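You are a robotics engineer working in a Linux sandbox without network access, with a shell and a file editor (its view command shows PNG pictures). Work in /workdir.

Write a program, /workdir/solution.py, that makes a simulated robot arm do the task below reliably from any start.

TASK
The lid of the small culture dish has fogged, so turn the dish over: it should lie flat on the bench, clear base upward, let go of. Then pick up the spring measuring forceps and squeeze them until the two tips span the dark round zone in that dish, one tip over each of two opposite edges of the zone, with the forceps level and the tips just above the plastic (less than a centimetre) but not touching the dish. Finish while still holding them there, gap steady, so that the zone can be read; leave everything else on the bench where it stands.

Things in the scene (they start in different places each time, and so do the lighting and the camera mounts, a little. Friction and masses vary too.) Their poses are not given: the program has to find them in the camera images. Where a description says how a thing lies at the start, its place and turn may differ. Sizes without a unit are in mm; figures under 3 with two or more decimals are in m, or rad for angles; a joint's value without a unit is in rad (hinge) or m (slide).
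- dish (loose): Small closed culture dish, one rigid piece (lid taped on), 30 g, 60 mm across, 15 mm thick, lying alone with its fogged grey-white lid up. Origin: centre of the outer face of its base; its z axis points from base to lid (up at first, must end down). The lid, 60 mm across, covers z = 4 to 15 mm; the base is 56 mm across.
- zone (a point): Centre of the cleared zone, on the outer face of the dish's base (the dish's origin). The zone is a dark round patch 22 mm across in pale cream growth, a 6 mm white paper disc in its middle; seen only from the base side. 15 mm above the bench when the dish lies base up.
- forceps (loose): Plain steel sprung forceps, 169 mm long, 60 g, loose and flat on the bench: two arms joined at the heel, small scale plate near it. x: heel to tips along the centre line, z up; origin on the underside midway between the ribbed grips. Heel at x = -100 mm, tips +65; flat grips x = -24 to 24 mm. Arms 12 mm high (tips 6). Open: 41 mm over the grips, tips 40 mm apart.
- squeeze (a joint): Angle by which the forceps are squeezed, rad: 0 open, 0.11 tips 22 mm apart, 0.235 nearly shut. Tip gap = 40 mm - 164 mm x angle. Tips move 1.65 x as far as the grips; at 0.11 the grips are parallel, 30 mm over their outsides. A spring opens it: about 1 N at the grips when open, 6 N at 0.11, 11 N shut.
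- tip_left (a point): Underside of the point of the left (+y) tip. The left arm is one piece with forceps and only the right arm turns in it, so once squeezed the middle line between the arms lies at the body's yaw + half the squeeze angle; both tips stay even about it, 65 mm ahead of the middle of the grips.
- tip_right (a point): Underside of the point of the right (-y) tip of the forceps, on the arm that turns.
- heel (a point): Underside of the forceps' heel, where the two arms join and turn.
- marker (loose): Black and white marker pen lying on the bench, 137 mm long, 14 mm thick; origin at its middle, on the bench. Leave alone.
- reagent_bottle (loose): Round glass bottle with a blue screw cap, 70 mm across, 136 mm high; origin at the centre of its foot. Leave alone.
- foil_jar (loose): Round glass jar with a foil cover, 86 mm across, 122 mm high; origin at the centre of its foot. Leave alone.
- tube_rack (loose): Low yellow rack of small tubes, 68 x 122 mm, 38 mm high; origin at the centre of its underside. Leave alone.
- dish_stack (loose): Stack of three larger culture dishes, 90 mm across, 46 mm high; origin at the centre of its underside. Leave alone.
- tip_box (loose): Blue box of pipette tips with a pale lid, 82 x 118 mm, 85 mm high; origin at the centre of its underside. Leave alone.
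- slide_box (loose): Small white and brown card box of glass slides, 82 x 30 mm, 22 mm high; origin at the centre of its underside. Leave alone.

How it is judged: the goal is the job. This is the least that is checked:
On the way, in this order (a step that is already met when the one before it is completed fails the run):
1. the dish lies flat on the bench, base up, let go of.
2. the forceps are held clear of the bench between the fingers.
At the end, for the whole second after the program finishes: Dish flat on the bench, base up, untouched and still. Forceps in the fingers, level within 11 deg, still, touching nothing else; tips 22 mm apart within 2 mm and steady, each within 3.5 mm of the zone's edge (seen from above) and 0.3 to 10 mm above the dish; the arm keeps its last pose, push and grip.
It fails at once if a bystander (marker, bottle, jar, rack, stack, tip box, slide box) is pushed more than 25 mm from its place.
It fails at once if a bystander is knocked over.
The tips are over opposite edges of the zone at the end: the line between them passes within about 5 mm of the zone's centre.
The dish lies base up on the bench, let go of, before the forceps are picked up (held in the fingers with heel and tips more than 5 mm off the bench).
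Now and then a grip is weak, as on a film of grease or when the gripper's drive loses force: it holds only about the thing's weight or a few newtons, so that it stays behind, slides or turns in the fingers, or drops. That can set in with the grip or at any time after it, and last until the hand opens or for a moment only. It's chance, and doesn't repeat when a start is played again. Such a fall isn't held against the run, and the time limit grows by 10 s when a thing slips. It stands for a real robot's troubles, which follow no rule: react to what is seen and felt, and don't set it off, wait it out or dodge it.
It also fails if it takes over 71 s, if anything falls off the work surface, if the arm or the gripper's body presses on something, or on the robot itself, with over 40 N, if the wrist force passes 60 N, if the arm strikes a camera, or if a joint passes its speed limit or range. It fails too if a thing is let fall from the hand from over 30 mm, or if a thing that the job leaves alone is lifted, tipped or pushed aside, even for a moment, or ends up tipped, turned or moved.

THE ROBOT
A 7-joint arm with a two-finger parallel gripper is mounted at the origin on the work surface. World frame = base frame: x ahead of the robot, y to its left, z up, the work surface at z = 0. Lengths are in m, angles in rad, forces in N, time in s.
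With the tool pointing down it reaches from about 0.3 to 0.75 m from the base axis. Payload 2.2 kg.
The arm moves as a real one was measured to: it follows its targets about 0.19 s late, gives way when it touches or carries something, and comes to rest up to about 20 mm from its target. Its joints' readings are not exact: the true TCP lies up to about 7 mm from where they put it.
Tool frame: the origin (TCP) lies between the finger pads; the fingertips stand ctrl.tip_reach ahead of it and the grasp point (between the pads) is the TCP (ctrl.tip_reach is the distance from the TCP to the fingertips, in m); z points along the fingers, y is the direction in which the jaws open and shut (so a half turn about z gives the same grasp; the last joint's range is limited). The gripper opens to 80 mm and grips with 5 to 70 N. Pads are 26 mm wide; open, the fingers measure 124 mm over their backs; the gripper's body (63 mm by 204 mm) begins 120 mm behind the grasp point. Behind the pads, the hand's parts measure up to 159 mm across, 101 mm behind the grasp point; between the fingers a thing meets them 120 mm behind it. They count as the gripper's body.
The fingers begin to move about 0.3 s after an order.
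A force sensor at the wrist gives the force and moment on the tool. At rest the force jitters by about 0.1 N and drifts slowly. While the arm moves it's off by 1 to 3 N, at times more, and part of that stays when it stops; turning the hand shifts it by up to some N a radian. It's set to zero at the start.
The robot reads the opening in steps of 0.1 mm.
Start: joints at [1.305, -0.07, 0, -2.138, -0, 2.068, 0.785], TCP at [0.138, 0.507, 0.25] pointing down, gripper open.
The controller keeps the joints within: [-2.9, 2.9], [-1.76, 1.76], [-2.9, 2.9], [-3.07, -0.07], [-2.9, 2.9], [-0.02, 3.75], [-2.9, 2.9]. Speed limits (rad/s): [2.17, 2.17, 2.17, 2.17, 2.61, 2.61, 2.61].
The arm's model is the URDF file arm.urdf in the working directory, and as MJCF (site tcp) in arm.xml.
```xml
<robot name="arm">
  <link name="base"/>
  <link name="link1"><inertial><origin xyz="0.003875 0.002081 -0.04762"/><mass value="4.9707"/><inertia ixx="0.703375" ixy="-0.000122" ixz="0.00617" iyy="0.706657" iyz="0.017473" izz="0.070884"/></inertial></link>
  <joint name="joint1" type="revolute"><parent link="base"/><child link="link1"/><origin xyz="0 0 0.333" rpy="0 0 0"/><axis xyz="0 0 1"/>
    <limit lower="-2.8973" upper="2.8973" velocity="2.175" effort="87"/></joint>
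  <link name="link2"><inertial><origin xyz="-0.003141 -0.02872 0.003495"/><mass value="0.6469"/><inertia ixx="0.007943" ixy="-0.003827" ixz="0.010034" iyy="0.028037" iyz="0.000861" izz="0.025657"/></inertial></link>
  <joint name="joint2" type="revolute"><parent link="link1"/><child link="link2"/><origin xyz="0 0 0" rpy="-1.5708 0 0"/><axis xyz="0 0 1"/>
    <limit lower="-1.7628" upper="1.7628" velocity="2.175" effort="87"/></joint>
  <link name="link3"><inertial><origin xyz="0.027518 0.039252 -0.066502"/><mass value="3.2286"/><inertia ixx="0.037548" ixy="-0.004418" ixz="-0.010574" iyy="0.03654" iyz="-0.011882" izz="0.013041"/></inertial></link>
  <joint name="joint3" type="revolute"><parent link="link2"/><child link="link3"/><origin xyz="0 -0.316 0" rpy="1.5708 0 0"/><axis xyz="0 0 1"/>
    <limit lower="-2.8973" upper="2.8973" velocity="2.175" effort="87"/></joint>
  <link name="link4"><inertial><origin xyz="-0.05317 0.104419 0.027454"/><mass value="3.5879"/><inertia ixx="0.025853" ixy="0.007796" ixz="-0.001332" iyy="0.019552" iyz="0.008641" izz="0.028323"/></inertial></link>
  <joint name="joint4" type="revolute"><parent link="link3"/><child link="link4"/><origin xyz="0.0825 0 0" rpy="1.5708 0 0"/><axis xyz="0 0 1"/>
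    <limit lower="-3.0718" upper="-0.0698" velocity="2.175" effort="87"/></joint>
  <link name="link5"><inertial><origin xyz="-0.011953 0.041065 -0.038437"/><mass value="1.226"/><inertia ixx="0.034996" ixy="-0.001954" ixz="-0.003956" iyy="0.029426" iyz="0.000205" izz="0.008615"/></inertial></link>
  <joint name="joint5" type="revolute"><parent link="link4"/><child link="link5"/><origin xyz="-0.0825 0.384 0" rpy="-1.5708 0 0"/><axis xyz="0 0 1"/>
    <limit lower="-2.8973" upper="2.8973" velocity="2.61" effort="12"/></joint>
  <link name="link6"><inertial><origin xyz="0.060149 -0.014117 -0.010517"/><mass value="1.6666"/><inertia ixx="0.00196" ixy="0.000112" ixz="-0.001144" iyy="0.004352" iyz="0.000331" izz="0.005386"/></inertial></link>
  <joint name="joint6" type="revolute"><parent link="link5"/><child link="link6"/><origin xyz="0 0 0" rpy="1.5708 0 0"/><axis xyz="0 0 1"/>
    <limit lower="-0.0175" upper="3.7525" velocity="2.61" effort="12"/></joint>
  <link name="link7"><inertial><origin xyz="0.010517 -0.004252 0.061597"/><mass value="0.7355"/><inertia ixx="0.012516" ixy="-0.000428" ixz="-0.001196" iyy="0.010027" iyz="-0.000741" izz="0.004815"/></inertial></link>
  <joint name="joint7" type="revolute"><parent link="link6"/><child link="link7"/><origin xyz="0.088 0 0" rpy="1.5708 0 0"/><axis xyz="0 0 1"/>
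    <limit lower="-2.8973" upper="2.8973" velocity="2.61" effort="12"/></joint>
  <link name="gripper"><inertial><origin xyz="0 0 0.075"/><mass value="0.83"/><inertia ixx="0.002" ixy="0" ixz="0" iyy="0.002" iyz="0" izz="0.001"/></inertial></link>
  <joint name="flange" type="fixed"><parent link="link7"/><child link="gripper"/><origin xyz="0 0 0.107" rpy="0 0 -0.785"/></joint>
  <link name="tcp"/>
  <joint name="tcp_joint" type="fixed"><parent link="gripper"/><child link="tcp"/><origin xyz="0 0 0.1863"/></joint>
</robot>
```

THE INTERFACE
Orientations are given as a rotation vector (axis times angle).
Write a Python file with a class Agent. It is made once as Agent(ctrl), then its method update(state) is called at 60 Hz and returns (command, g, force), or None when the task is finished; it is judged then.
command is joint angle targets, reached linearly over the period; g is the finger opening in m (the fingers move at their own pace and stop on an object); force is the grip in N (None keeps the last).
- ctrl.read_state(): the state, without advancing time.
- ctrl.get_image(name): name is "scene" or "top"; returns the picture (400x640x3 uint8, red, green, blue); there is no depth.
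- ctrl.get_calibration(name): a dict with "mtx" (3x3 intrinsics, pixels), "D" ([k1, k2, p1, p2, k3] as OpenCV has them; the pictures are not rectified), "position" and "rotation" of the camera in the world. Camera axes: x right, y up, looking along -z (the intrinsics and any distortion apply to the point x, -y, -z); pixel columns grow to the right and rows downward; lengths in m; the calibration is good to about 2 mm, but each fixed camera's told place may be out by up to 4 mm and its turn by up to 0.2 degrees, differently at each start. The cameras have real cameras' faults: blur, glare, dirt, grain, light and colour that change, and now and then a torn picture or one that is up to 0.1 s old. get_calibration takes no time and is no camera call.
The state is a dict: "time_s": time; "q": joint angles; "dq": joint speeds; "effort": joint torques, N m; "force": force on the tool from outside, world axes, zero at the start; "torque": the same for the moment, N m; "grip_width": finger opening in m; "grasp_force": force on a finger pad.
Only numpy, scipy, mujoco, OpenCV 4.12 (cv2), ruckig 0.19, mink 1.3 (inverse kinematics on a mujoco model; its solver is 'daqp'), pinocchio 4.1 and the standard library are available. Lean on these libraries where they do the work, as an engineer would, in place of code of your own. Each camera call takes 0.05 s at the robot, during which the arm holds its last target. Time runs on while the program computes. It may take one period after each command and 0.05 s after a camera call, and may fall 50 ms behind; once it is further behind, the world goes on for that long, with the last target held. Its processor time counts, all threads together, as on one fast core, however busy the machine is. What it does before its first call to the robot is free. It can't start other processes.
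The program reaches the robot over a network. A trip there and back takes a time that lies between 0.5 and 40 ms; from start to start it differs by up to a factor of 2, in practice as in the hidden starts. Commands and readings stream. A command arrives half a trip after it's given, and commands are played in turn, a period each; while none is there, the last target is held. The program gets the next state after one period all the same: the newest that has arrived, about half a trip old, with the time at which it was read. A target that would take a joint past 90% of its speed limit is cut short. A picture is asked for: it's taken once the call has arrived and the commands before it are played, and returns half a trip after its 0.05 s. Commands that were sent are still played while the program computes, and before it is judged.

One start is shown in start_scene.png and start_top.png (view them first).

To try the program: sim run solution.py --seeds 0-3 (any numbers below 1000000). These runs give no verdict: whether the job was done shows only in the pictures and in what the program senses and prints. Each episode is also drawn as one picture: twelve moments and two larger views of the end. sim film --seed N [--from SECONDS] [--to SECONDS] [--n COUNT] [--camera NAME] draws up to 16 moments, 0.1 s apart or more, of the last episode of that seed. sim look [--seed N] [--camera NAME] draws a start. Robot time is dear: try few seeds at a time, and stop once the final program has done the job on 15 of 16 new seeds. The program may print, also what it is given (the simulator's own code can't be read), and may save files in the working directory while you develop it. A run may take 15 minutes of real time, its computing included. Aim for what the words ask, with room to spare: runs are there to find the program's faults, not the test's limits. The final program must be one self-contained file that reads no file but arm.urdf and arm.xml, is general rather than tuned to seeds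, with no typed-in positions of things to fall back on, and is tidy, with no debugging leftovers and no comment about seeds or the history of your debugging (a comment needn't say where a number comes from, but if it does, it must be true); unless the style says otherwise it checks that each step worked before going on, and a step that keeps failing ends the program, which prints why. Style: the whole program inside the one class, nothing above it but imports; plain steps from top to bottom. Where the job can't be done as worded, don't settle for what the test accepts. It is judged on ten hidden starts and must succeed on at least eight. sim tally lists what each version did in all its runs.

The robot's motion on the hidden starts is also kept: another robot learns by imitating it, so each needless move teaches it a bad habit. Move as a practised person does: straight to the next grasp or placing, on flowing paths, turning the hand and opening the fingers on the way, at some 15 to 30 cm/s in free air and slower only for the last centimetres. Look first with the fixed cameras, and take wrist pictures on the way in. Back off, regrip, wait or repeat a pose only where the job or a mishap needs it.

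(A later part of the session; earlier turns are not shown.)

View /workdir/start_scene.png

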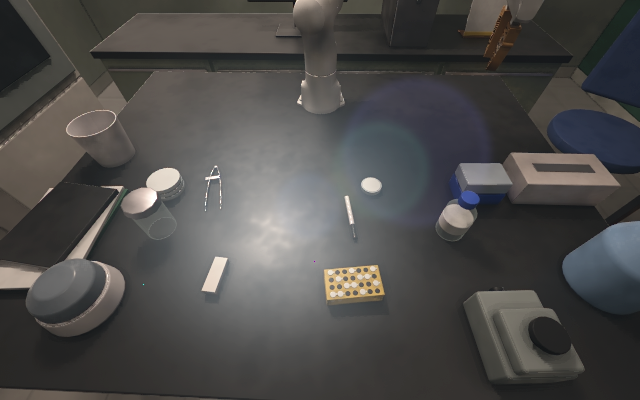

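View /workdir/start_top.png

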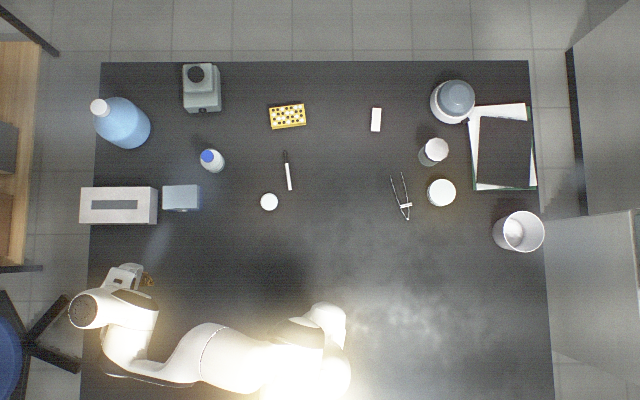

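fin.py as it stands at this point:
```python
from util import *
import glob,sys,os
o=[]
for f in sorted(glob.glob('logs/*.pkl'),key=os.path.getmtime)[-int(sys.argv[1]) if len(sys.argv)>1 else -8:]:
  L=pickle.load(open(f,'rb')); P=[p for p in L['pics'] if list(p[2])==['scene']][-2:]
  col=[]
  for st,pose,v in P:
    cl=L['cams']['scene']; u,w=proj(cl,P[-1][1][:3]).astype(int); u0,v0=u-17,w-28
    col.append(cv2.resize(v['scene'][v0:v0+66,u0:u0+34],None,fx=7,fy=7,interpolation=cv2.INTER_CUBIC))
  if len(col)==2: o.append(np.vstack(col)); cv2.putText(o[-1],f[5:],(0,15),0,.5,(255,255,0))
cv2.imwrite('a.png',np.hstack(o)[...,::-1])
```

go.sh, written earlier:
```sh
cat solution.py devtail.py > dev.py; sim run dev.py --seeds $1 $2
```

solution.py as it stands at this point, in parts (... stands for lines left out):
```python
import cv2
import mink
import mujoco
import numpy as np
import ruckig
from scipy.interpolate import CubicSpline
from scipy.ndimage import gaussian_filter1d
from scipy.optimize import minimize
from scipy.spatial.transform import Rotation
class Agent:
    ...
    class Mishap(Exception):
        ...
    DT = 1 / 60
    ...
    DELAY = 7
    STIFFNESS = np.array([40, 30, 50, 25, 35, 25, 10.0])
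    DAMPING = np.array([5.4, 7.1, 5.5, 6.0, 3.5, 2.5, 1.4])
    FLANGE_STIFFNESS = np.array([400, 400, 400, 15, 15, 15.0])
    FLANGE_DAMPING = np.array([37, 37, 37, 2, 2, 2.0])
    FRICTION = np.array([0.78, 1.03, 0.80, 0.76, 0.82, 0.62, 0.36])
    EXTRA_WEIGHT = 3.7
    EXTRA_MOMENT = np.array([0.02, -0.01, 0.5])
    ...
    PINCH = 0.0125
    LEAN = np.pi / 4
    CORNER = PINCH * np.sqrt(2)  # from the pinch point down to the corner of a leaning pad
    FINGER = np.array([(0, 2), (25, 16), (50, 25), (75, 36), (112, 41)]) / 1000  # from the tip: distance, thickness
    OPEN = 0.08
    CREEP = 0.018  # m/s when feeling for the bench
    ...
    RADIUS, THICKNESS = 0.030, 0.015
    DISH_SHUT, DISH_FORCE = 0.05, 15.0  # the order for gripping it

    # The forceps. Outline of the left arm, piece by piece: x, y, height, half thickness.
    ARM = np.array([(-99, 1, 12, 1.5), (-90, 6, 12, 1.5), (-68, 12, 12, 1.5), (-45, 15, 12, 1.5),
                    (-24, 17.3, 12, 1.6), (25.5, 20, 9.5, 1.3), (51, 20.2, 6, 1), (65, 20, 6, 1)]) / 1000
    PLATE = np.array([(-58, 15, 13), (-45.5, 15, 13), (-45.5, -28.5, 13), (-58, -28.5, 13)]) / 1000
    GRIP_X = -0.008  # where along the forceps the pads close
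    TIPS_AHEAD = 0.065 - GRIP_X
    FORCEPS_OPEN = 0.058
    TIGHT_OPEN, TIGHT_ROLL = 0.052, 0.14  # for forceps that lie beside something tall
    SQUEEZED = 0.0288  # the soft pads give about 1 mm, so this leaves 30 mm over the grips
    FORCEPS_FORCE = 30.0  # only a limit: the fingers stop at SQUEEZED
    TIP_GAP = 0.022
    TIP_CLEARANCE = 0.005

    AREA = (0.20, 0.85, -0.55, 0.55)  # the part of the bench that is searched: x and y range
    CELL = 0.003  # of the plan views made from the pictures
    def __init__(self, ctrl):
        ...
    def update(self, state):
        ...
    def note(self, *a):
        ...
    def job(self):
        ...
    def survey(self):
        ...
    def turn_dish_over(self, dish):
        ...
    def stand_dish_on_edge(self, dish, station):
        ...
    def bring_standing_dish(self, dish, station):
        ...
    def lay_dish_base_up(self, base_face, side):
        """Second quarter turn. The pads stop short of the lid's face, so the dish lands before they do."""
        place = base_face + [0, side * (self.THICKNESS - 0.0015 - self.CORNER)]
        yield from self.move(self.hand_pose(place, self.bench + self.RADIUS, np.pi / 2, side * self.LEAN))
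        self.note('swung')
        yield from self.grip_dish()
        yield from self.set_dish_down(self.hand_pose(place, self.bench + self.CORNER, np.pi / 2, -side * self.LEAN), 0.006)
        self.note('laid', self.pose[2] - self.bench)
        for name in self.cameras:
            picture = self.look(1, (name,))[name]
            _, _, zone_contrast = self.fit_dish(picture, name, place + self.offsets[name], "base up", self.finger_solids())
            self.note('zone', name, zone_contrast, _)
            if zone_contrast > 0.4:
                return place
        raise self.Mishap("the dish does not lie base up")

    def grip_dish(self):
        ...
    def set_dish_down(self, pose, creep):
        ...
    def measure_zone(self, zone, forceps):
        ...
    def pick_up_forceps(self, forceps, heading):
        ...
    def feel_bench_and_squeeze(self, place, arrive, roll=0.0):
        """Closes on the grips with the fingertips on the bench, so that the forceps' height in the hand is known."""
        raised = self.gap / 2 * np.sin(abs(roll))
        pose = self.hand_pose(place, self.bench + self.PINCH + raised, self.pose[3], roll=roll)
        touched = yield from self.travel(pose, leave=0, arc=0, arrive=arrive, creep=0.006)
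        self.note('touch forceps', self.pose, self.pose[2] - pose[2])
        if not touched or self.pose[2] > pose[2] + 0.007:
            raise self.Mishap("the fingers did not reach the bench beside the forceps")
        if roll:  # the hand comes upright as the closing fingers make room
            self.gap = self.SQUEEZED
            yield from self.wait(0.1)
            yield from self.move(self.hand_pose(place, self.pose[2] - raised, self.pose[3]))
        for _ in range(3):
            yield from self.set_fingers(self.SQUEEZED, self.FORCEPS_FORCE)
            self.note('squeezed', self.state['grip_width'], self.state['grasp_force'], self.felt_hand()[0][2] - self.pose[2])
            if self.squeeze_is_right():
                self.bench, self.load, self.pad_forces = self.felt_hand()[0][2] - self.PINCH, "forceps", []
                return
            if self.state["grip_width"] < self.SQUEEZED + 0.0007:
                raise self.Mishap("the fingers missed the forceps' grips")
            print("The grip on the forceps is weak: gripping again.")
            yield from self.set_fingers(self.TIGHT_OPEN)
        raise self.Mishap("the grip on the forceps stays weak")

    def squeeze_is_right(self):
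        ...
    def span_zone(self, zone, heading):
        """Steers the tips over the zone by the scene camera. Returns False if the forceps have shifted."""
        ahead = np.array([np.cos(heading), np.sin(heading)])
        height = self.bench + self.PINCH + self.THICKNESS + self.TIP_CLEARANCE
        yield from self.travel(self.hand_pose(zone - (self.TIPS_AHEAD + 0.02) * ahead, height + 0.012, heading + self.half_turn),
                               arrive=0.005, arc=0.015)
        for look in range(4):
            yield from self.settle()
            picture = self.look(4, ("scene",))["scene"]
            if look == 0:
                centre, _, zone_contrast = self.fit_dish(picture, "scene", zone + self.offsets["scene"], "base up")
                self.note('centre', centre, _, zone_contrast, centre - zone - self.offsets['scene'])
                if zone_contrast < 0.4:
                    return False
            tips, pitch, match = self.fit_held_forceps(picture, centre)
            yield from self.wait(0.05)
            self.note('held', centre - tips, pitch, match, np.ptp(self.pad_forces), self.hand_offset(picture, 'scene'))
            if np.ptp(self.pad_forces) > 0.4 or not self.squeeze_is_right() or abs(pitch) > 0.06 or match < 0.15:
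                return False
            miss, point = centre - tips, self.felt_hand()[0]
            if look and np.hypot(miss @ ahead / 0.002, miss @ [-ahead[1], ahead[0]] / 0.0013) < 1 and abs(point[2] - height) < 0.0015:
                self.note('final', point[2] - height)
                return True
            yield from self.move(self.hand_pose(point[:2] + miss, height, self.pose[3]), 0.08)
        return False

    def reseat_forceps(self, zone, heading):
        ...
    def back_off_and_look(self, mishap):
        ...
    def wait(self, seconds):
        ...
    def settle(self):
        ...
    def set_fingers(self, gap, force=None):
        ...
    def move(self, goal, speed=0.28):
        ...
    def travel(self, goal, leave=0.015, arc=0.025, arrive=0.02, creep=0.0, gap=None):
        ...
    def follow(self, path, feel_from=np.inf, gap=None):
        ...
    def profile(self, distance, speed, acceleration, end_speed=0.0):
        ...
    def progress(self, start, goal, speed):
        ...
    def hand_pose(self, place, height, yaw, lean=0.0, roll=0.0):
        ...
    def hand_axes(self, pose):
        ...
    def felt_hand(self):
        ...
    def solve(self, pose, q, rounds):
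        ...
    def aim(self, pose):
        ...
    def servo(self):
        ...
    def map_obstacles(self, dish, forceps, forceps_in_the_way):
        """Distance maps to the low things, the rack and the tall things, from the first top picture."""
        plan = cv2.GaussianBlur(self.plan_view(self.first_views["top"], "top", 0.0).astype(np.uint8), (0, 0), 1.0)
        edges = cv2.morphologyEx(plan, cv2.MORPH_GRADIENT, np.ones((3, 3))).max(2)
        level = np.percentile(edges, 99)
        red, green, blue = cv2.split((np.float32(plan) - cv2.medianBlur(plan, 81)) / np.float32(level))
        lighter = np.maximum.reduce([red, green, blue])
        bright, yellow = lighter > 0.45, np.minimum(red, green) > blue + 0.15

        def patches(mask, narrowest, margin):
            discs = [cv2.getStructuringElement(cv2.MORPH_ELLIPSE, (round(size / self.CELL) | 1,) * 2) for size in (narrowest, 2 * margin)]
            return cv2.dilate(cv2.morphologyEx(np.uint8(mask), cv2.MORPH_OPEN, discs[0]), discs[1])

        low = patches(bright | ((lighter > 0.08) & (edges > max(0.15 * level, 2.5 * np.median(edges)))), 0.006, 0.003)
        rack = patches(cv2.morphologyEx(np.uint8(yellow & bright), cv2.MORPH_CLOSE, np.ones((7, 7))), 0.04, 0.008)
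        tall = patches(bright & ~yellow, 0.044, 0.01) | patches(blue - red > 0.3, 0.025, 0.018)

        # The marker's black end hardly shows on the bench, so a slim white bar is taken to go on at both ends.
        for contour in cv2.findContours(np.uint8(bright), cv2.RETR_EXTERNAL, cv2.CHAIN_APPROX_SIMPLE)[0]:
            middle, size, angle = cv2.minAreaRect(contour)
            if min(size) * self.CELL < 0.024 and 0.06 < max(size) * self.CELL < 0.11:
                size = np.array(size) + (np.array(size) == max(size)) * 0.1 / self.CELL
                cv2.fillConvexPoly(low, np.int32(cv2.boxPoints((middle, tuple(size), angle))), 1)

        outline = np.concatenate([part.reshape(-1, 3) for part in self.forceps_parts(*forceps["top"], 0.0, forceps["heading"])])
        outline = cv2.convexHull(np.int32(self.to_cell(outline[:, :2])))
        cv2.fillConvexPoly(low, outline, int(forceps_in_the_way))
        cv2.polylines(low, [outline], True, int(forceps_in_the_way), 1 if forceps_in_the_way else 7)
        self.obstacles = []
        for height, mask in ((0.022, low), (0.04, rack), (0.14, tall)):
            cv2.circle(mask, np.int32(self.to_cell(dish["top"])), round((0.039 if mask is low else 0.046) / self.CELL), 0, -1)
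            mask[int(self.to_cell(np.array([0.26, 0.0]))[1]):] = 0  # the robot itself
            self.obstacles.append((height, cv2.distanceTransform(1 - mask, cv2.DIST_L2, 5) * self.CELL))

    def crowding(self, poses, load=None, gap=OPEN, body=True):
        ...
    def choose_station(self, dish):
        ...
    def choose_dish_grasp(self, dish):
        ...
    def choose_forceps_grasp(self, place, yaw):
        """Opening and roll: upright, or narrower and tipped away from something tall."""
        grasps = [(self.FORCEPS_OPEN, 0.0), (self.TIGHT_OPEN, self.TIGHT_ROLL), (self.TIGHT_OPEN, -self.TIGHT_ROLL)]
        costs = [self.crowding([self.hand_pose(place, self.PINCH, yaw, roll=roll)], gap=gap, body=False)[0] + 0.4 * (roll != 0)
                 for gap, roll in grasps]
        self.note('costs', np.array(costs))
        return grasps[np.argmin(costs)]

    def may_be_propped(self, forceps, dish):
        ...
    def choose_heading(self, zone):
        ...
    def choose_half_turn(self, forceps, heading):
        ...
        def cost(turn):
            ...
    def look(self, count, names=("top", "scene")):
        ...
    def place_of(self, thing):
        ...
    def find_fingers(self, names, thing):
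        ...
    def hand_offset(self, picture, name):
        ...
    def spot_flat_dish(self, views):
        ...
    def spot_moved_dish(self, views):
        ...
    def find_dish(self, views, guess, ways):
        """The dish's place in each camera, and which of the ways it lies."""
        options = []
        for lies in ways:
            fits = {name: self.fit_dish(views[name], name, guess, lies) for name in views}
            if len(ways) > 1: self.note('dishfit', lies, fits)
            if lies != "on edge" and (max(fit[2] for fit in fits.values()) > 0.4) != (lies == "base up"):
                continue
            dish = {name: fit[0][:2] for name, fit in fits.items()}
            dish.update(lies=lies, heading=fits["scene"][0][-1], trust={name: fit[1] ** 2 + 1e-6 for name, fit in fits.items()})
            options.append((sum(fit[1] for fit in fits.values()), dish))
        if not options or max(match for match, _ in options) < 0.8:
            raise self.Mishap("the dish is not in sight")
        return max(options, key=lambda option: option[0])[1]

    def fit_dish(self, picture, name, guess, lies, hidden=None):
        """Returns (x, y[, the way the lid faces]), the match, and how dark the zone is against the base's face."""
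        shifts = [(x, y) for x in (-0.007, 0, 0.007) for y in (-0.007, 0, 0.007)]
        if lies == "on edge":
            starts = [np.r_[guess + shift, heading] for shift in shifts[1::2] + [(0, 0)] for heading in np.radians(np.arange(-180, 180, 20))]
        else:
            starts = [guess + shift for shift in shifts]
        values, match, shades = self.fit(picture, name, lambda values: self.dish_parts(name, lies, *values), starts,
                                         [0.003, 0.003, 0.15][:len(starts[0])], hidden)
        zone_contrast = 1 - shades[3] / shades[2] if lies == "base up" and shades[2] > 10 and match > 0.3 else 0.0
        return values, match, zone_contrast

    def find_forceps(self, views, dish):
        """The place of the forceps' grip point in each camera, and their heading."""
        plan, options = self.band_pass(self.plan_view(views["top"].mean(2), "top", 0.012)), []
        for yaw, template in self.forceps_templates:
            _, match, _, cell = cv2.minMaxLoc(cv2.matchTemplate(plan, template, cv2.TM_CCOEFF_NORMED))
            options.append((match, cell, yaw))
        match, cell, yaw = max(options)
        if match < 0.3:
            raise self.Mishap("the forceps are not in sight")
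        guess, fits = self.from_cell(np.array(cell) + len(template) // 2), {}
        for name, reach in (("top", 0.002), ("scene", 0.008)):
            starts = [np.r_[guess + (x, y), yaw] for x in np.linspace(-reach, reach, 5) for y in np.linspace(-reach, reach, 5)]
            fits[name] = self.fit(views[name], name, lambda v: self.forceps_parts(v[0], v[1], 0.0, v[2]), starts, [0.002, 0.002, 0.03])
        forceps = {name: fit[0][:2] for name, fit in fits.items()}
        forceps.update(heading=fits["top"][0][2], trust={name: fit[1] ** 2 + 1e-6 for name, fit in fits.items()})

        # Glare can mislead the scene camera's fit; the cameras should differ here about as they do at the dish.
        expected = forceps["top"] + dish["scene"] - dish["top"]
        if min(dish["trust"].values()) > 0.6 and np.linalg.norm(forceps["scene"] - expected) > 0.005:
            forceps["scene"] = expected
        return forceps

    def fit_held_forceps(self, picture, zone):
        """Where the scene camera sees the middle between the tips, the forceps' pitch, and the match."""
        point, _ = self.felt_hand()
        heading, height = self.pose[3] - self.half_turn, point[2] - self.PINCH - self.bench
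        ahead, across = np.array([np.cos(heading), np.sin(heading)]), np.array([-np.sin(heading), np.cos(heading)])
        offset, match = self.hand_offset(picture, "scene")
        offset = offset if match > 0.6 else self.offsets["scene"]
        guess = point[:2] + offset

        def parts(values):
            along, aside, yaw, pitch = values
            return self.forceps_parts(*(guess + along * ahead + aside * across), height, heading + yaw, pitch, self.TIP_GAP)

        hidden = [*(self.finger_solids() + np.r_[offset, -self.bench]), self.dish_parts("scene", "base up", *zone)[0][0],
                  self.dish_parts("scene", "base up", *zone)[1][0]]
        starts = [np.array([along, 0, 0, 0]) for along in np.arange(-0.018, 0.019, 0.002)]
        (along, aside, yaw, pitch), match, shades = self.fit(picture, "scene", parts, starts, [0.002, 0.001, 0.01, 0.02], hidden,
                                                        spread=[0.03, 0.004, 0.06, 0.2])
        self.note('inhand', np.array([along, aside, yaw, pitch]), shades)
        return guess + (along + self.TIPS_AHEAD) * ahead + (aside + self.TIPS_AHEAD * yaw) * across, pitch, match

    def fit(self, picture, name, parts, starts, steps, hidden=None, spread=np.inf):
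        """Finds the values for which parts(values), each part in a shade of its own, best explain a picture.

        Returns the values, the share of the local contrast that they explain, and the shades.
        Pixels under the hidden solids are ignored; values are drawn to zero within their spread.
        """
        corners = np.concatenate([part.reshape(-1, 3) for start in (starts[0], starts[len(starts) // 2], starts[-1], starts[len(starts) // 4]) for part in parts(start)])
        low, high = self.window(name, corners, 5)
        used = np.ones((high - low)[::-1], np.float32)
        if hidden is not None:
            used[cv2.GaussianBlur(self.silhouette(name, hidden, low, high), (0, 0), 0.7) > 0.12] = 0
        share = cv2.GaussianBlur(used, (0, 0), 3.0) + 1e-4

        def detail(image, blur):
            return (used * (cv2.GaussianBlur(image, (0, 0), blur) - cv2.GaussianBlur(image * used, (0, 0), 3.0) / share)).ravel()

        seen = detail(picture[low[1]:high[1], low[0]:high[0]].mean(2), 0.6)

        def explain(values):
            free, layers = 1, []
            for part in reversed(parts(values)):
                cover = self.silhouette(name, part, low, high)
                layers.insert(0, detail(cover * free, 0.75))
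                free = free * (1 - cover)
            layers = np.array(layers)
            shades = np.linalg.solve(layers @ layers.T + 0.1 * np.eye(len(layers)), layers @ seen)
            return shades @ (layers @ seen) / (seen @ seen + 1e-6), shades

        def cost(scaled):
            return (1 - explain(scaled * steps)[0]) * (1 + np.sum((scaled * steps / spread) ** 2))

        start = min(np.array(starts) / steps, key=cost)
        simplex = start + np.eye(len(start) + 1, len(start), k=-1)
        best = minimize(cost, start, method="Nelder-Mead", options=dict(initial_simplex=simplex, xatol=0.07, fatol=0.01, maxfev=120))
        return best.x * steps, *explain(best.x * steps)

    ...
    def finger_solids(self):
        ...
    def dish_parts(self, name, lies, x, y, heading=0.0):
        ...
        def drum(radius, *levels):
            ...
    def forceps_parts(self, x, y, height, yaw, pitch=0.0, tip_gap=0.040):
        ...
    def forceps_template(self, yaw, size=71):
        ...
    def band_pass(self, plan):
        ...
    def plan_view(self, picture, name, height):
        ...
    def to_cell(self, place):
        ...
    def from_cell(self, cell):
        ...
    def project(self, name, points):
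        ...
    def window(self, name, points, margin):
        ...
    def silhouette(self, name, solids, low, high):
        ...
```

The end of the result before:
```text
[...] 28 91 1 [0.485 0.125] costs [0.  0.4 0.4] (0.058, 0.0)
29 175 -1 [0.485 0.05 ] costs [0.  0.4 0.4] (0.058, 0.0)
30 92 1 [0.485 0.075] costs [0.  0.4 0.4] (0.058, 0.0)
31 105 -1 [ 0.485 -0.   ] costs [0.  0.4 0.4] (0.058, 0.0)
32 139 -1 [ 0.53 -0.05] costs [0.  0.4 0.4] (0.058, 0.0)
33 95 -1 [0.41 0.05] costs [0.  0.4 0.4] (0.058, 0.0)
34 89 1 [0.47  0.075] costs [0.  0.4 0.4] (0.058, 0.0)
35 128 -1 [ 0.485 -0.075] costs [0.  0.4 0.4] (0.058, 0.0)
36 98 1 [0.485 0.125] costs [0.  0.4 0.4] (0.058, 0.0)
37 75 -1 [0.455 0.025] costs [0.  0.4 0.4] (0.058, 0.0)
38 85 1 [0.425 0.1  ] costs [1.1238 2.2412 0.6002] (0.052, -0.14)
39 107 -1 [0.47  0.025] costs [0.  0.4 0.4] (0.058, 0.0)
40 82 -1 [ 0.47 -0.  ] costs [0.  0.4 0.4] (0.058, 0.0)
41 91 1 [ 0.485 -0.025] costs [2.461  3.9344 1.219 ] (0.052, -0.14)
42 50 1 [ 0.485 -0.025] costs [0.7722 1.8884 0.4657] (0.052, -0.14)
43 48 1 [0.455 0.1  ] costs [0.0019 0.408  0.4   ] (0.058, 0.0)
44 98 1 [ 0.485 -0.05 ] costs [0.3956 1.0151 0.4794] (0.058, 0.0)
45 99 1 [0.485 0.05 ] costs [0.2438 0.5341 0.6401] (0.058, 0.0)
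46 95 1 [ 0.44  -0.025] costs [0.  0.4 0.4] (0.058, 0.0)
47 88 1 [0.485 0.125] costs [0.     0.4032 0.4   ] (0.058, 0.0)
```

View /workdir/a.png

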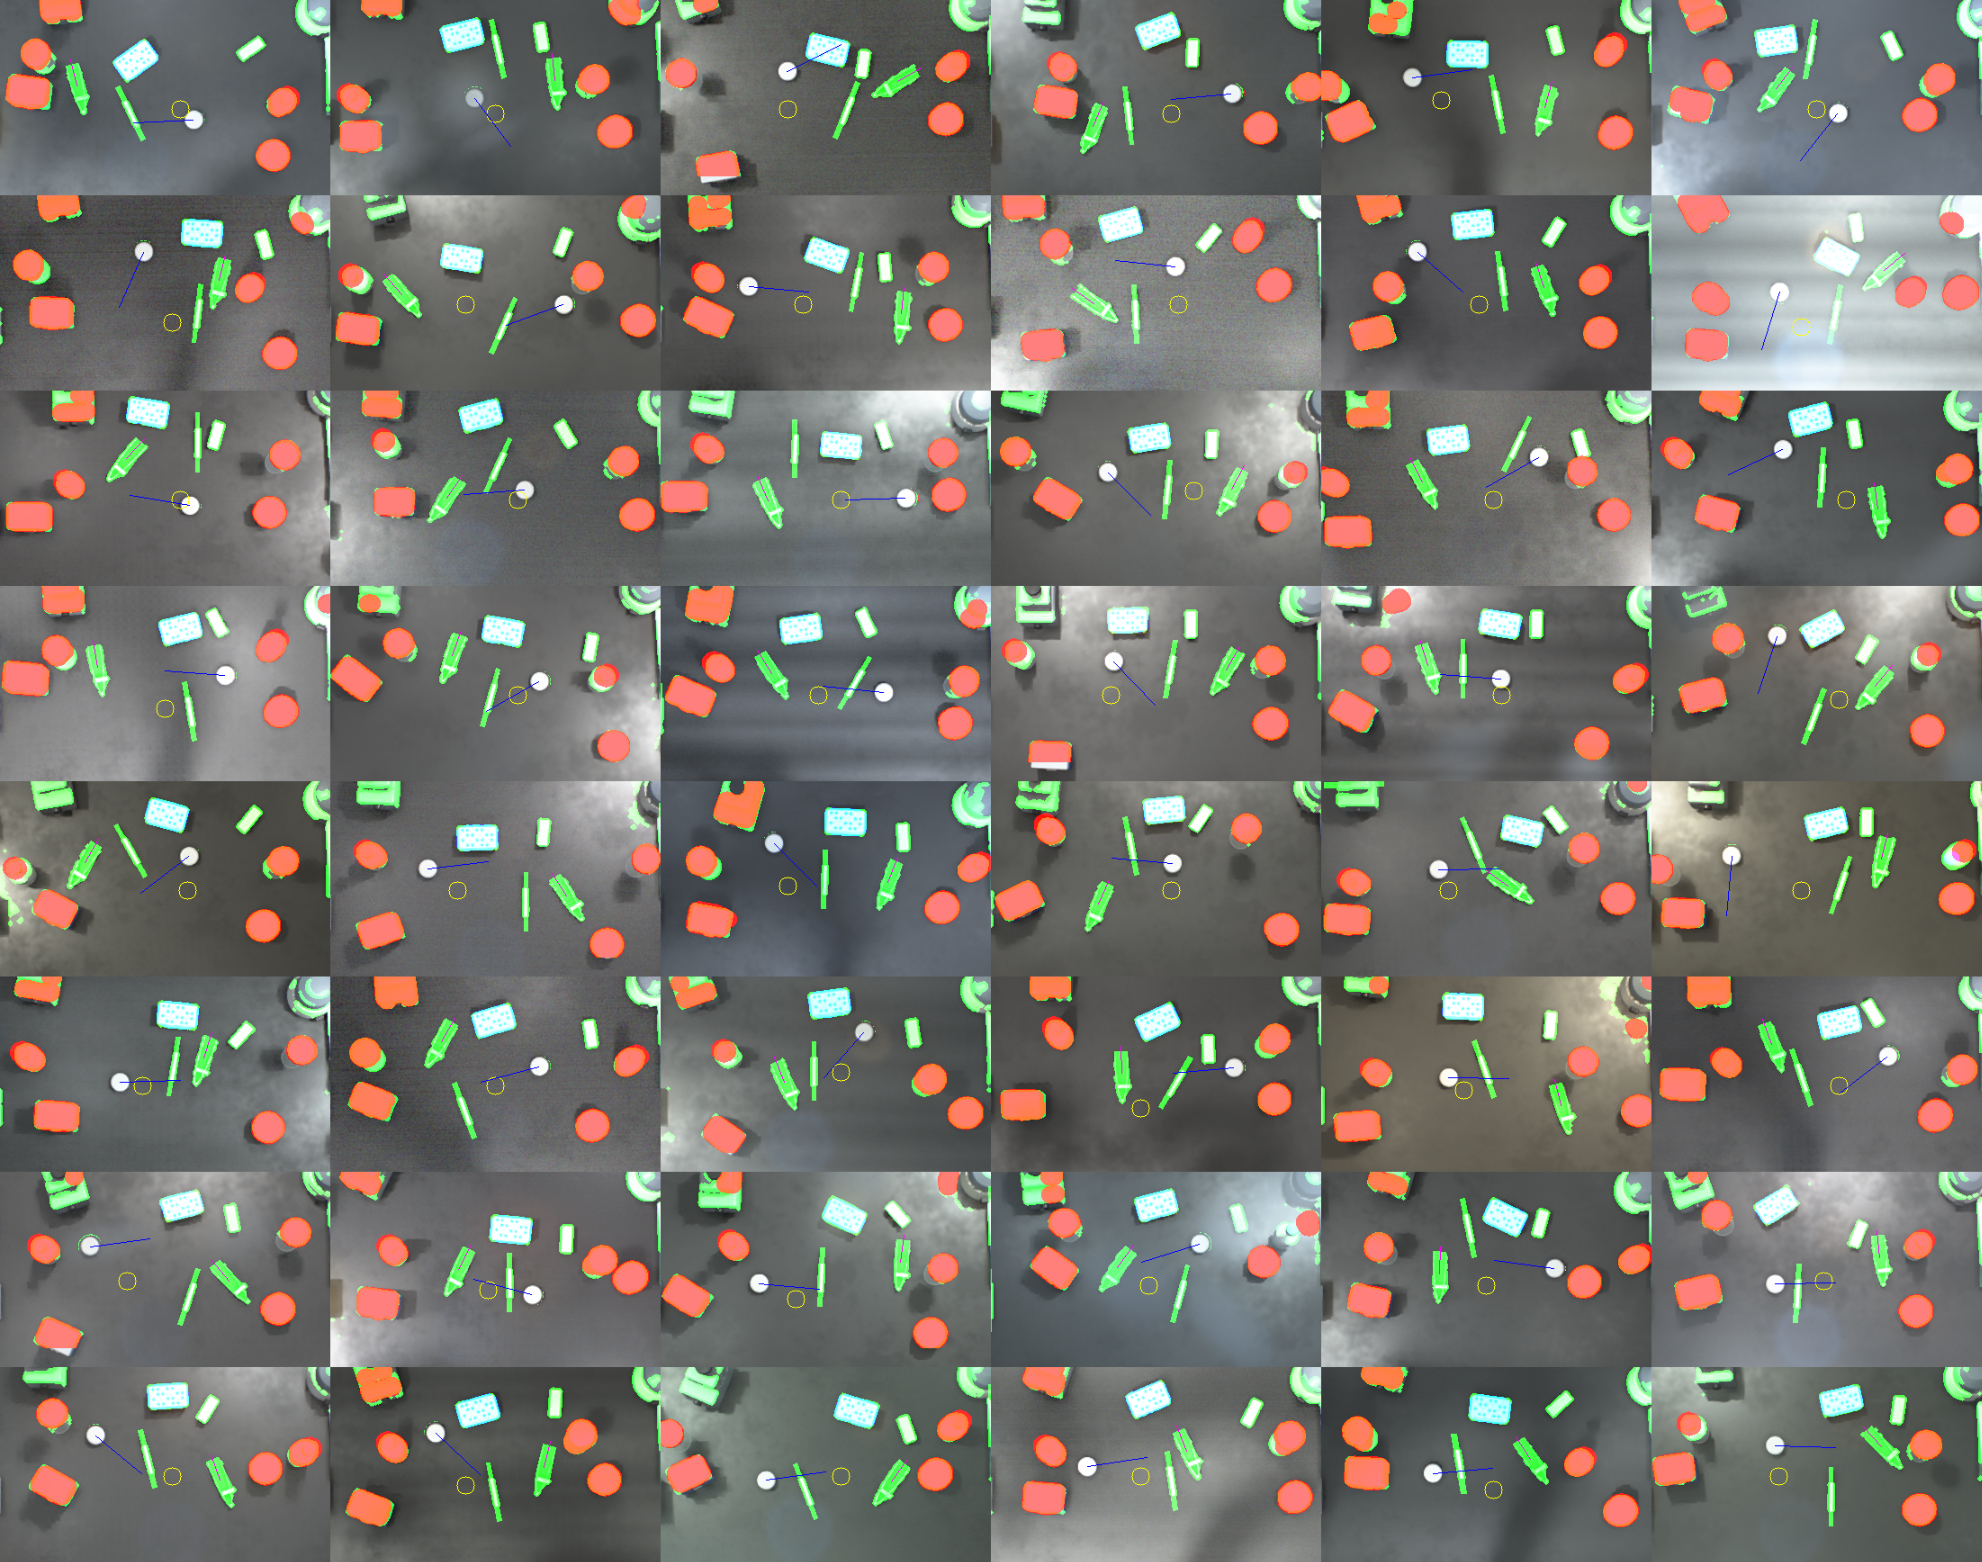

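```bash
cd /workdir; sed -i 's/round((0.039 if mask is low else 0.046) \/ self.CELL)/round(0.048 \/ self.CELL)/; s/+ 0.4 \* (roll != 0)/+ 0.7 * (roll != 0)/' solution.py; python off.py 0 48 | cut -d' ' -f1-3 | tr '\n' ';'; rm logs/*; for s in 3 6 11 41; do sh go.sh $s > o$s.txt; cat o$s.txt | grep -v -e drawn -e ' run$'; done; python fin.py
```

View /workdir/a.png

```text
0 93 -1;1 98 1;2 117 1;3 95 -1;4 98 1;5 81 -1;6 96 -1;7 110 -1;8 85 1;9 84 -1;10 94 1;11 88 1;12 80 -1;13 94 -1;14 92 -1;15 105 1;16 75 -1;17 114 -1;18 85 -1;19 89 -1;20 84 -1;21 88 1;22 85 -1;23 161 -1;24 127 -1;25 97 1;26 90 1;27 85 -1;28 91 1;29 175 -1;30 92 1;31 90 -1;32 64 -1;33 80 -1;34 89 1;35 83 -1;36 98 1;37 90 -1;38 85 1;39 77 -1;40 82 -1;41 91 1;42 95 1;43 108 1;44 98 1;45 99 1;46 95 1;47 88 1;seed 3: ran (31.2 s, 0.43 s of it while the program computed)
  peaks (forces smoothed over 0.04 s; joint_speed as a share of its limit): {'wrist_N': 6.46, 'joint_speed': 0.72}
  printed:
    0.0 station [ 0.485 -0.05 ]
    5.3 fingers top [-0.0018 -0.0027] 0.9434426426887512 [0.0016 0.0006]
    5.3 fingers scene [-0.0026  0.0085] 0.7560966610908508 [ 0.0028 -0.0063]
    5.3 moved [ 0.0018 -0.0003]
    6.8 touch dish [ 0.5387 -0.249   0.02    1.6605 -0.7822 -0.0703]
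    7.5 gripped 0.057246000000000005 15.059721390134655
    11.7 stood 0.028108218486320526
    14.0 swung
    14.7 gripped 0.057105 15.000023916363716
    18.8 laid 0.014184833125105555
    18.8 zone top 0.8192081212361935 0.9558079926429879
    18.8 costs [3.5433 2.4162 4.3056]
    18.8 grasp 0.052 0.14
    22.2 fingers scene [ 0.0013 -0.0009] 0.9073877930641174 [-0.0026  0.0031]
    22.2 moved [-0.0024  0.0028]
    23.6 touch forceps [ 0.4295  0.2125  0.0175 -0.3829  0.1299 -0.0523] -0.0009083677492539126
    25.0 squeezed 0.028905000000000004 7.0729865282191895 0.00477078790666445
    27.3 centre [ 0.487  -0.0234] 0.8982436709495729 0.8847329049645932 [0.0009 0.0053]
    27.3 inhand [-0.0028  0.0003  0.0102  0.0225] [ -2.9121 -18.0217  69.1094  75.9748  76.0322]
    27.8 held [0.0225 0.0031] 0.022455599082911136 0.6309984724257435 0.04255254927556962 (array([0.0026, 0.0033]), 0.9487501978874207)
    28.9 inhand [-0.0038  0.0004  0.0015  0.0054] [  8.9111 -38.376   79.5869  98.6279  92.0988]
    29.4 held [0.     0.0008] 0.005352951362729072 0.6517918564632548 0.04255254927556962 (array([0.003 , 0.0034]), 0.9479206800460815)
    29.4 final -0.0003873922756934406
    Done: the dish lies base up and the tips span the zone.
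    logs/261714.pkl
seed 6: ran (30.81 s, 0.47 s of it while the program computed)
  peaks (forces smoothed over 0.04 s; joint_speed as a share of its limit): {'wrist_N': 4.62, 'joint_speed': 0.74}
  printed:
    0.0 station [ 0.425 -0.025]
    4.6 fingers top [-0.0057  0.0024] 0.6695453524589539 [ 0.004  -0.0041]
    4.6 fingers scene [-0.0027  0.0037] 0.9019343256950378 [ 0.0045 -0.0019]
    4.6 moved [ 0.0037 -0.0019]
    6.0 touch dish [ 0.6655  0.0709  0.0219  1.6803 -0.7807 -0.0858]
    6.7 gripped 0.057246000000000005 15.056422643915539
    11.1 stood 0.024910858403482842
    13.4 swung
    14.1 gripped 0.057105 14.998176768422127
    18.4 laid 0.012209295867504726
    18.4 zone top 0.8480472628789428 0.9326599968144907
    18.4 costs [2.6137 4.3816 1.7735]
    18.4 grasp 0.052 -0.14
    21.5 fingers scene [-0.0053  0.0031] 0.7933458089828491 [0.0028 0.0005]
    21.5 moved [0.002  0.0004]
    23.1 touch forceps [ 0.5737 -0.1793  0.0181 -0.2488 -0.1357  0.0345] -0.0021758069396819665
    24.4 squeezed 0.028905000000000004 6.48047706557918 0.0037076003138575286
    27.0 centre [0.4267 0.0026] 0.6423541764048498 1.4286392753567194 [0.0062 0.0025]
    27.0 inhand [-0.0028 -0.      0.0085 -0.0004] [-39.2667 -68.168   81.4422 110.3948  86.3782]
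    27.4 held [0.0278 0.0055] -0.0003534331636683419 0.4571730585958467 0.04411772290040972 (array([-0.0036,  0.001 ]), 0.9104476571083069)
    28.6 inhand [-0.0037 -0.0002  0.0021  0.0107] [-10.7229 -13.946   49.8956 161.9114 170.7362]
    29.0 held [0.001  0.0009] 0.010687510520219804 0.6938764084215284 0.04411772290040972 (array([-0.0026,  0.0013]), 0.884208619594574)
    29.0 final -0.00013411875892586217
    Done: the dish lies base up and the tips span the zone.
    logs/275741.pkl
seed 11: ran (28.1 s, 0.37 s of it while the program computed)
  peaks (forces smoothed over 0.04 s; joint_speed as a share of its limit): {'wrist_N': 3.93, 'joint_speed': 0.7}
  printed:
    0.0 station [0.53  0.025]
    4.1 fingers top [-0.0026  0.0002] 0.6017400622367859 [0.0002 0.0003]
    4.1 fingers scene [-0.0052 -0.0009] 0.9403407573699951 [0.0076 0.0004]
    4.1 moved [0.0067 0.0005]
    5.8 touch dish [ 0.5355  0.123   0.0171  1.5367  0.7849 -0.0267]
    6.5 gripped 0.057246000000000005 15.224638047147891
    10.4 stood 0.031011798287931755
    12.6 swung
    13.4 gripped 0.057105 15.000014528632164
    17.1 laid 0.020793851531885652
    17.1 zone top 0.7886974512541614 0.7521698358429503
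    17.1 costs [0.7321 0.7359 2.1704]
    17.1 grasp 0.058 0.0
    19.8 fingers scene [-0.0049  0.0012] 0.8856272101402283 [ 0.0006 -0.0019]
    19.8 moved [ 0.0005 -0.0018]
    21.0 touch forceps [ 0.608  -0.2271  0.015   2.2746  0.     -0.    ] 0.0030998085805457355
    21.9 squeezed 0.029046000000000002 7.030731601989828 3.136549235100046e-05
    24.4 centre [0.5231 0.0041] 0.6722024542863331 1.1441706443890975 [-0.002  -0.0001]
    24.4 inhand [-0.0016 -0.0001  0.004  -0.0007] [-45.3842 -78.7093  47.0033  99.9482 128.2521]
    24.8 held [ 0.0195 -0.002 ] -0.0007288742065429687 0.5790028426428476 0.011265948414802551 (array([-0.0045, -0.0001]), 0.8973601460456848)
    25.8 inhand [-0.0014 -0.0002  0.0049 -0.0008] [  16.0303 -100.8741   53.3043  114.0808  129.1185]
    26.2 held [0.0003 0.0002] -0.0008229519749147584 0.6031976194267843 0.011265948414802551 (array([-0.0051, -0.0003]), 0.9136884212493896)
    26.2 final -0.0004908399984709655
    Done: the dish lies base up and the tips span the zone.
    logs/245789.pkl
seed 41: ran (27.72 s, 0.44 s of it while the program computed)
  peaks (forces smoothed over 0.04 s; joint_speed as a share of its limit): {'wrist_N': 6.14, 'joint_speed': 0.72}
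  printed:
    0.0 station [ 0.485 -0.025]
    4.0 fingers top [-0.0034  0.0096] 0.8781108260154724 [ 0.0023 -0.0076]
    4.0 fingers scene [-0.0022  0.0047] 0.9716211557388306 [ 0.0032 -0.0066]
    4.0 moved [ 0.0029 -0.0069]
    5.6 touch dish [0.4793 0.1288 0.017  1.5866 0.7853 0.0124]
    6.3 gripped 0.057246000000000005 15.151168632964982
    10.2 stood 0.03270742364395558
    12.4 swung
    13.1 gripped 0.057105 14.99993808567524
    17.0 laid 0.020415830635461683
    17.0 zone top 0.7280794795142891 0.9364786966930821
    17.0 costs [3.5344 4.2565 2.1976]
    17.0 grasp 0.052 -0.14
    19.1 fingers scene [0.0009 0.0051] 0.9492100477218628 [-0.0025 -0.0005]
    19.1 moved [-0.0022 -0.0004]
    20.4 touch forceps [ 0.5655 -0.2209  0.0182  0.1007 -0.1393 -0.0141] 0.002730248325289961
    21.8 squeezed 0.028905000000000004 6.887648165265148 0.004255228943360206
    24.1 centre [ 0.4789 -0.0437] 0.9279170181310611 0.9390989426852572 [-0.0067 -0.0018]
    24.1 inhand [-0.0014 -0.0005  0.0001  0.0134] [-42.9857  29.4245  88.4285  67.1974 136.4637]
    24.5 held [0.0159 0.0033] 0.013384487628936768 0.6683220354917084 0.04544569732161108 (array([-0.0011,  0.0039]), 0.9664687514305115)
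    25.5 inhand [-0.0018 -0.0006 -0.0001  0.0275] [-40.8584  10.3592 107.068   58.3678 147.4035]
    25.9 held [ 0.0006 -0.0002] 0.02752651787030152 0.7222480901534234 0.04544569732161108 (array([-0.0006,  0.0043]), 0.9589104056358337)
    25.9 final -2.6983888497006392e-05
    Done: the dish lies base up and the tips span the zone.
    logs/237659.pkl
```

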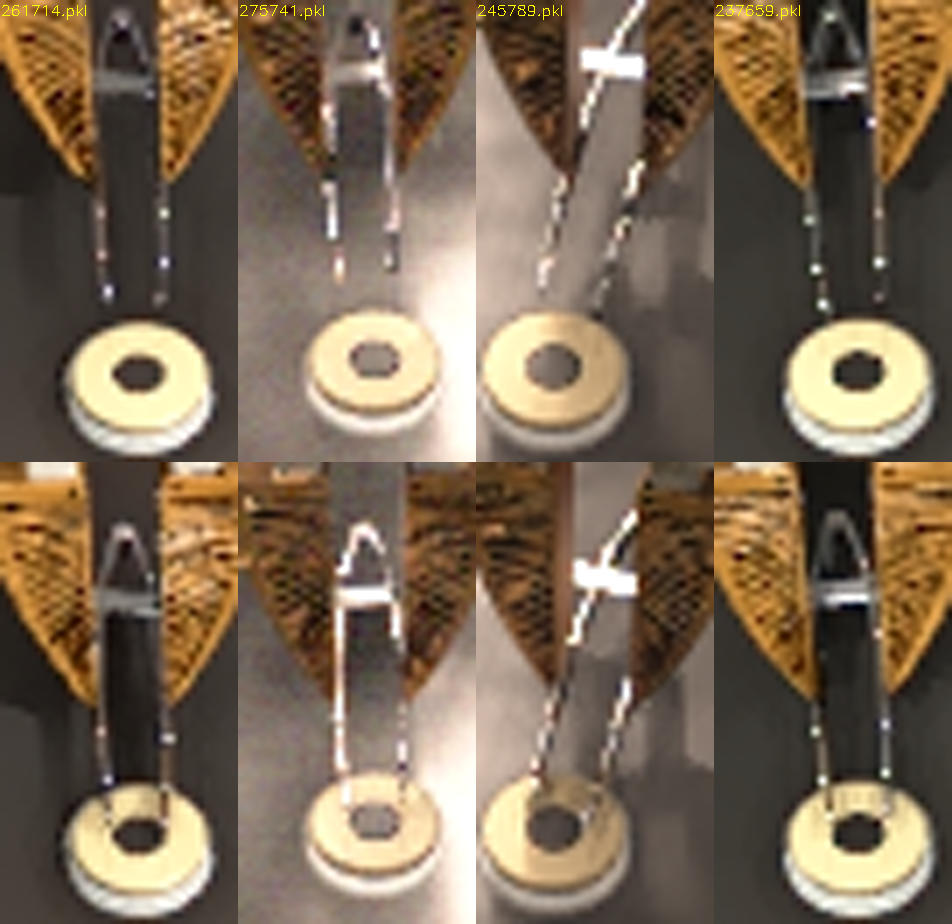

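```bash
cd /workdir; python - <<'E'
s=open('solution.py').read()
def rep(a,b):
    global s
    assert s.count(a)==1,(s.count(a),a)
    s=s.replace(a,b)
rep("""            self.gap = self.SQUEEZED
            yield from self.wait(0.1)
""","""            self.gap = self.GRIPS_ACROSS
            yield from self.wait(0.1)
""")
rep("    FORCEPS_OPEN = 0.058","    GRIPS_ACROSS = 0.041\n    FORCEPS_OPEN = 0.058")
rep("""        seen = detail(picture[low[1]:high[1], low[0]:high[0]].mean(2), 0.6)
""","""        seen = np.stack([detail(channel, 0.6) for channel in cv2.split(picture[low[1]:high[1], low[0]:high[0]])], axis=1)
""")
rep("return shades @ (layers @ seen) / (seen @ seen + 1e-6), shades","return np.sum(shades * (layers @ seen)) / (np.sum(seen ** 2) + 1e-6), shades")
rep("self.fit(views[name], name, lambda v:","self.fit(views[name].mean(2), name, lambda v:")
rep('match, shades = self.fit(picture, "scene", parts,','match, shades = self.fit(picture.mean(2), "scene", parts,')
rep(", yaw, pitch]), shades)",", yaw, pitch]))")
rep("""        zone_contrast = 1 - shades[3] / shades[2] if lies == "base up" and shades[2] > 10 and match > 0.3 else 0.0
        return values, match, zone_contrast""","""        shows_zone = (lies == "base up" and match > 0.4
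                      and np.linalg.norm(shades[2] - shades[3]) > max(25, 0.4 * np.linalg.norm(shades[2])))
        return values, match, shows_zone""")
rep("the match, and how dark the zone is against the base's face.","the match, and whether the zone shows in the dish's face.")
rep("(max(fit[2] for fit in fits.values()) > 0.4)","any(fit[2] for fit in fits.values())")
s=s.replace("zone_contrast > 0.4","shows_zone").replace("zone_contrast < 0.4","not shows_zone").replace("zone_contrast","shows_zone")
open('solution.py','w').write(s)
E
cat > faults.py <<'E'

Logged=Agent
class Agent(Logged):
    n=0; t0=None; done=False; last=None
    def update(s,st):
        r=super().update(st)
        if r is None: return r
        if s.load and s.load!=s.last: s.n+=1; s.t0=st['time_s']
        s.last=s.load
        for n,a,b,g,f in FAULT:
            if s.n==n and a<st['time_s']-s.t0<b: r=(r[0],g or r[1],f or r[2])
        return r
E
fault(){ (cat solution.py devtail.py faults.py; echo "FAULT=$2") > dev$1.py; sim run dev$1.py --seeds $1 > o$1.txt; }
fault 12 "[(2,-1,0.7,0.075,None),(5,0.6,1.0,0.06,None)]"; fault 13 "[(1,1.3,1.7,0.075,None),(4,1.2,1.5,None,5)]"; cat o12.txt o13.txt
```

```text
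seed 12: ran (29.85 s, 0.42 s of it while the program computed)
  peaks (forces smoothed over 0.04 s; joint_speed as a share of its limit): {'wrist_N': 6.0, 'joint_speed': 0.72}
  printed:
    0.0 station [ 0.485 -0.05 ]
    4.6 fingers top [-0.0032  0.002 ] 0.9580051898956299 [ 0.0016 -0.0012]
    4.6 fingers scene [-0.0002  0.0069] 0.9090427160263062 [ 0.0019 -0.0077]
    4.6 moved [ 0.0017 -0.0038]
    6.1 touch dish [ 0.4696 -0.0862  0.0195  1.3965 -0.7735  0.1362]
    6.8 gripped 0.057246000000000005 15.090869426021527
    10.8 stood 0.028166487048868698
    13.1 swung
    13.8 gripped 0.057105 14.999978318810463
    17.7 laid 0.020086693492335744
    17.7 zone top True 0.9163726027049226
    17.7 costs [0.  0.7 0.7]
    17.7 grasp 0.058 0.0
    21.3 fingers scene [-0.0014  0.0023] 0.9019770622253418 [0.001 0.   ]
    21.3 moved [0.0009 0.0001]
    22.7 touch forceps [ 0.6261  0.1218  0.0149 -0.7129 -0.      0.    ] 0.0005383977679341984
    23.5 squeezed 0.029046000000000002 6.927353648934513 0.00010392686972721804
    26.1 centre [ 0.4894 -0.0137] 0.8774045315241769 True [0.0058 0.0122]
    26.1 inhand [-0.0047  0.0003  0.0028 -0.0064]
    26.5 held [0.0245 0.0141] -0.0063549516879720614 0.8079737070198639 0.00876300036907196 (array([0.004 , 0.0033]), 0.9455767869949341)
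    27.6 inhand [-0.0014  0.0003  0.0075  0.0001]
    28.1 held [0.0002 0.0001] 8.49100529589776e-05 0.8551004669589014 0.00876300036907196 (array([0.0015, 0.0025]), 0.9561321139335632)
    28.1 final -7.094293951804415e-05
    Done: the dish lies base up and the tips span the zone.
    logs/258378.pkl
seed 12 drawn, picture: /workdir/pics/film_65_12.png
1 run
seed 13: ran (48.06 s, 0.71 s of it while the program computed)
  peaks (forces smoothed over 0.04 s; joint_speed as a share of its limit): {'wrist_N': 6.46, 'joint_speed': 0.72}
  printed:
    0.0 station [ 0.485 -0.075]
    4.7 fingers top [-0.0002  0.0027] 0.7575376629829407 [ 0.0028 -0.0026]
    4.7 fingers scene [-0.0056  0.0036] 0.9318497180938721 [ 0.003  -0.0037]
    4.7 moved [ 0.0029 -0.0036]
    6.2 touch dish [ 0.5179 -0.0996  0.0198  1.6482 -0.783  -0.0608]
    6.9 gripped 0.057246000000000005 15.071612370738876
    Looking again: the dish slipped out of the fingers.
    13.5 dishfit lid up {'top': (array([ 0.5002, -0.0456]), np.float64(0.882194963123114), False), 'scene': (array([ 0.4952, -0.0458]), np.float64(0.856844476623785), False)}
    13.5 dishfit base up {'top': (array([ 0.5009, -0.0458]), np.float64(0.867972886622831), np.False_), 'scene': (array([ 0.4929, -0.0463]), np.float64(0.8260543290606984), np.False_)}
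    13.5 dishfit on edge {'top': (array([ 0.51  , -0.0453, -3.182 ]), np.float64(0.14595895662827665), False), 'scene': (array([ 0.5074, -0.0437,  0.098 ]), np.float64(0.8538500952480637), False)}
    13.5 refound {'top': array([ 0.5002, -0.0456]), 'scene': array([ 0.4952, -0.0458]), 'lies': 'lid up', 'heading': np.float64(-0.045837371826171806), 'trust': {'top': np.float64(0.7782689529597925), 'scene': np.float64(0.7341834571206881)}}
    17.1 fingers top [0.0047 0.0067] 0.894305944442749 [-0.0051 -0.0031]
    17.1 fingers scene [-0.003  0.002] 0.9322674870491028 [-0.0025  0.0014]
    17.1 moved [-0.0036 -0.0006]
    18.7 touch dish [ 0.497  -0.0498  0.0168  1.4727  0.7816 -0.0769]
    19.4 gripped 0.057246000000000005 15.169807527227022
    23.3 stood 0.03170698681537313
    25.6 swung
    26.3 gripped 0.057105 15.000008717179298
    30.1 laid 0.020155220583678718
    30.1 zone top True 0.8780009484882567
    30.1 costs [0.  0.7 0.7]
    30.1 grasp 0.058 0.0
    32.6 fingers scene [-0.0054  0.0018] 0.9319434762001038 [0.004  0.0019]
    32.6 moved [0.0036 0.0018]
    34.0 touch forceps [ 0.4934  0.1602  0.0142 -0.6105  0.     -0.    ] 0.002509421521219503
    34.8 squeezed 0.029046000000000002 6.837040575337596 0.00017732886876909576
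    37.3 centre [ 0.4786 -0.0939] 0.8915505344889179 True [-0.0014  0.001 ]
    37.3 inhand [-0.0008  0.0003 -0.0043  0.0177]
    37.7 held [0.0162 0.0046] 0.017739050347730944 0.7562409342392069 1.8266520649194717 (array([-0.0025,  0.0038]), 0.9639999866485596)
    The forceps do not sit right in the fingers: laying them down to grip them again.
    42.0 touch forceps [ 0.3613 -0.1298  0.0138  0.2599 -0.      0.    ] -0.0005974799721473346
    42.8 squeezed 0.029046000000000002 6.518219882858247 0.0003002418191964968
    44.4 centre [ 0.4868 -0.0931] 0.8948528647855919 True [0.0068 0.0018]
    44.4 inhand [-0.0008  0.0004 -0.0082  0.0243]
    44.8 held [0.0245 0.0056] 0.02427530284039676 0.7591742823742168 0.001504272222518921 (array([-0.0025,  0.0036]), 0.9582411646842957)
    45.9 inhand [ 0.0002 -0.0002 -0.0071  0.0229]
    46.3 held [0.0008 0.0005] 0.02291459769709036 0.7528748030373875 0.001618713140487671 (array([-0.0038,  0.0036]), 0.9592565894126892)
    46.3 final 0.00011989208242645794
    Done: the dish lies base up and the tips span the zone.
    logs/272053.pkl
seed 13 drawn, picture: /workdir/pics/film_66_13.png
1 run
```

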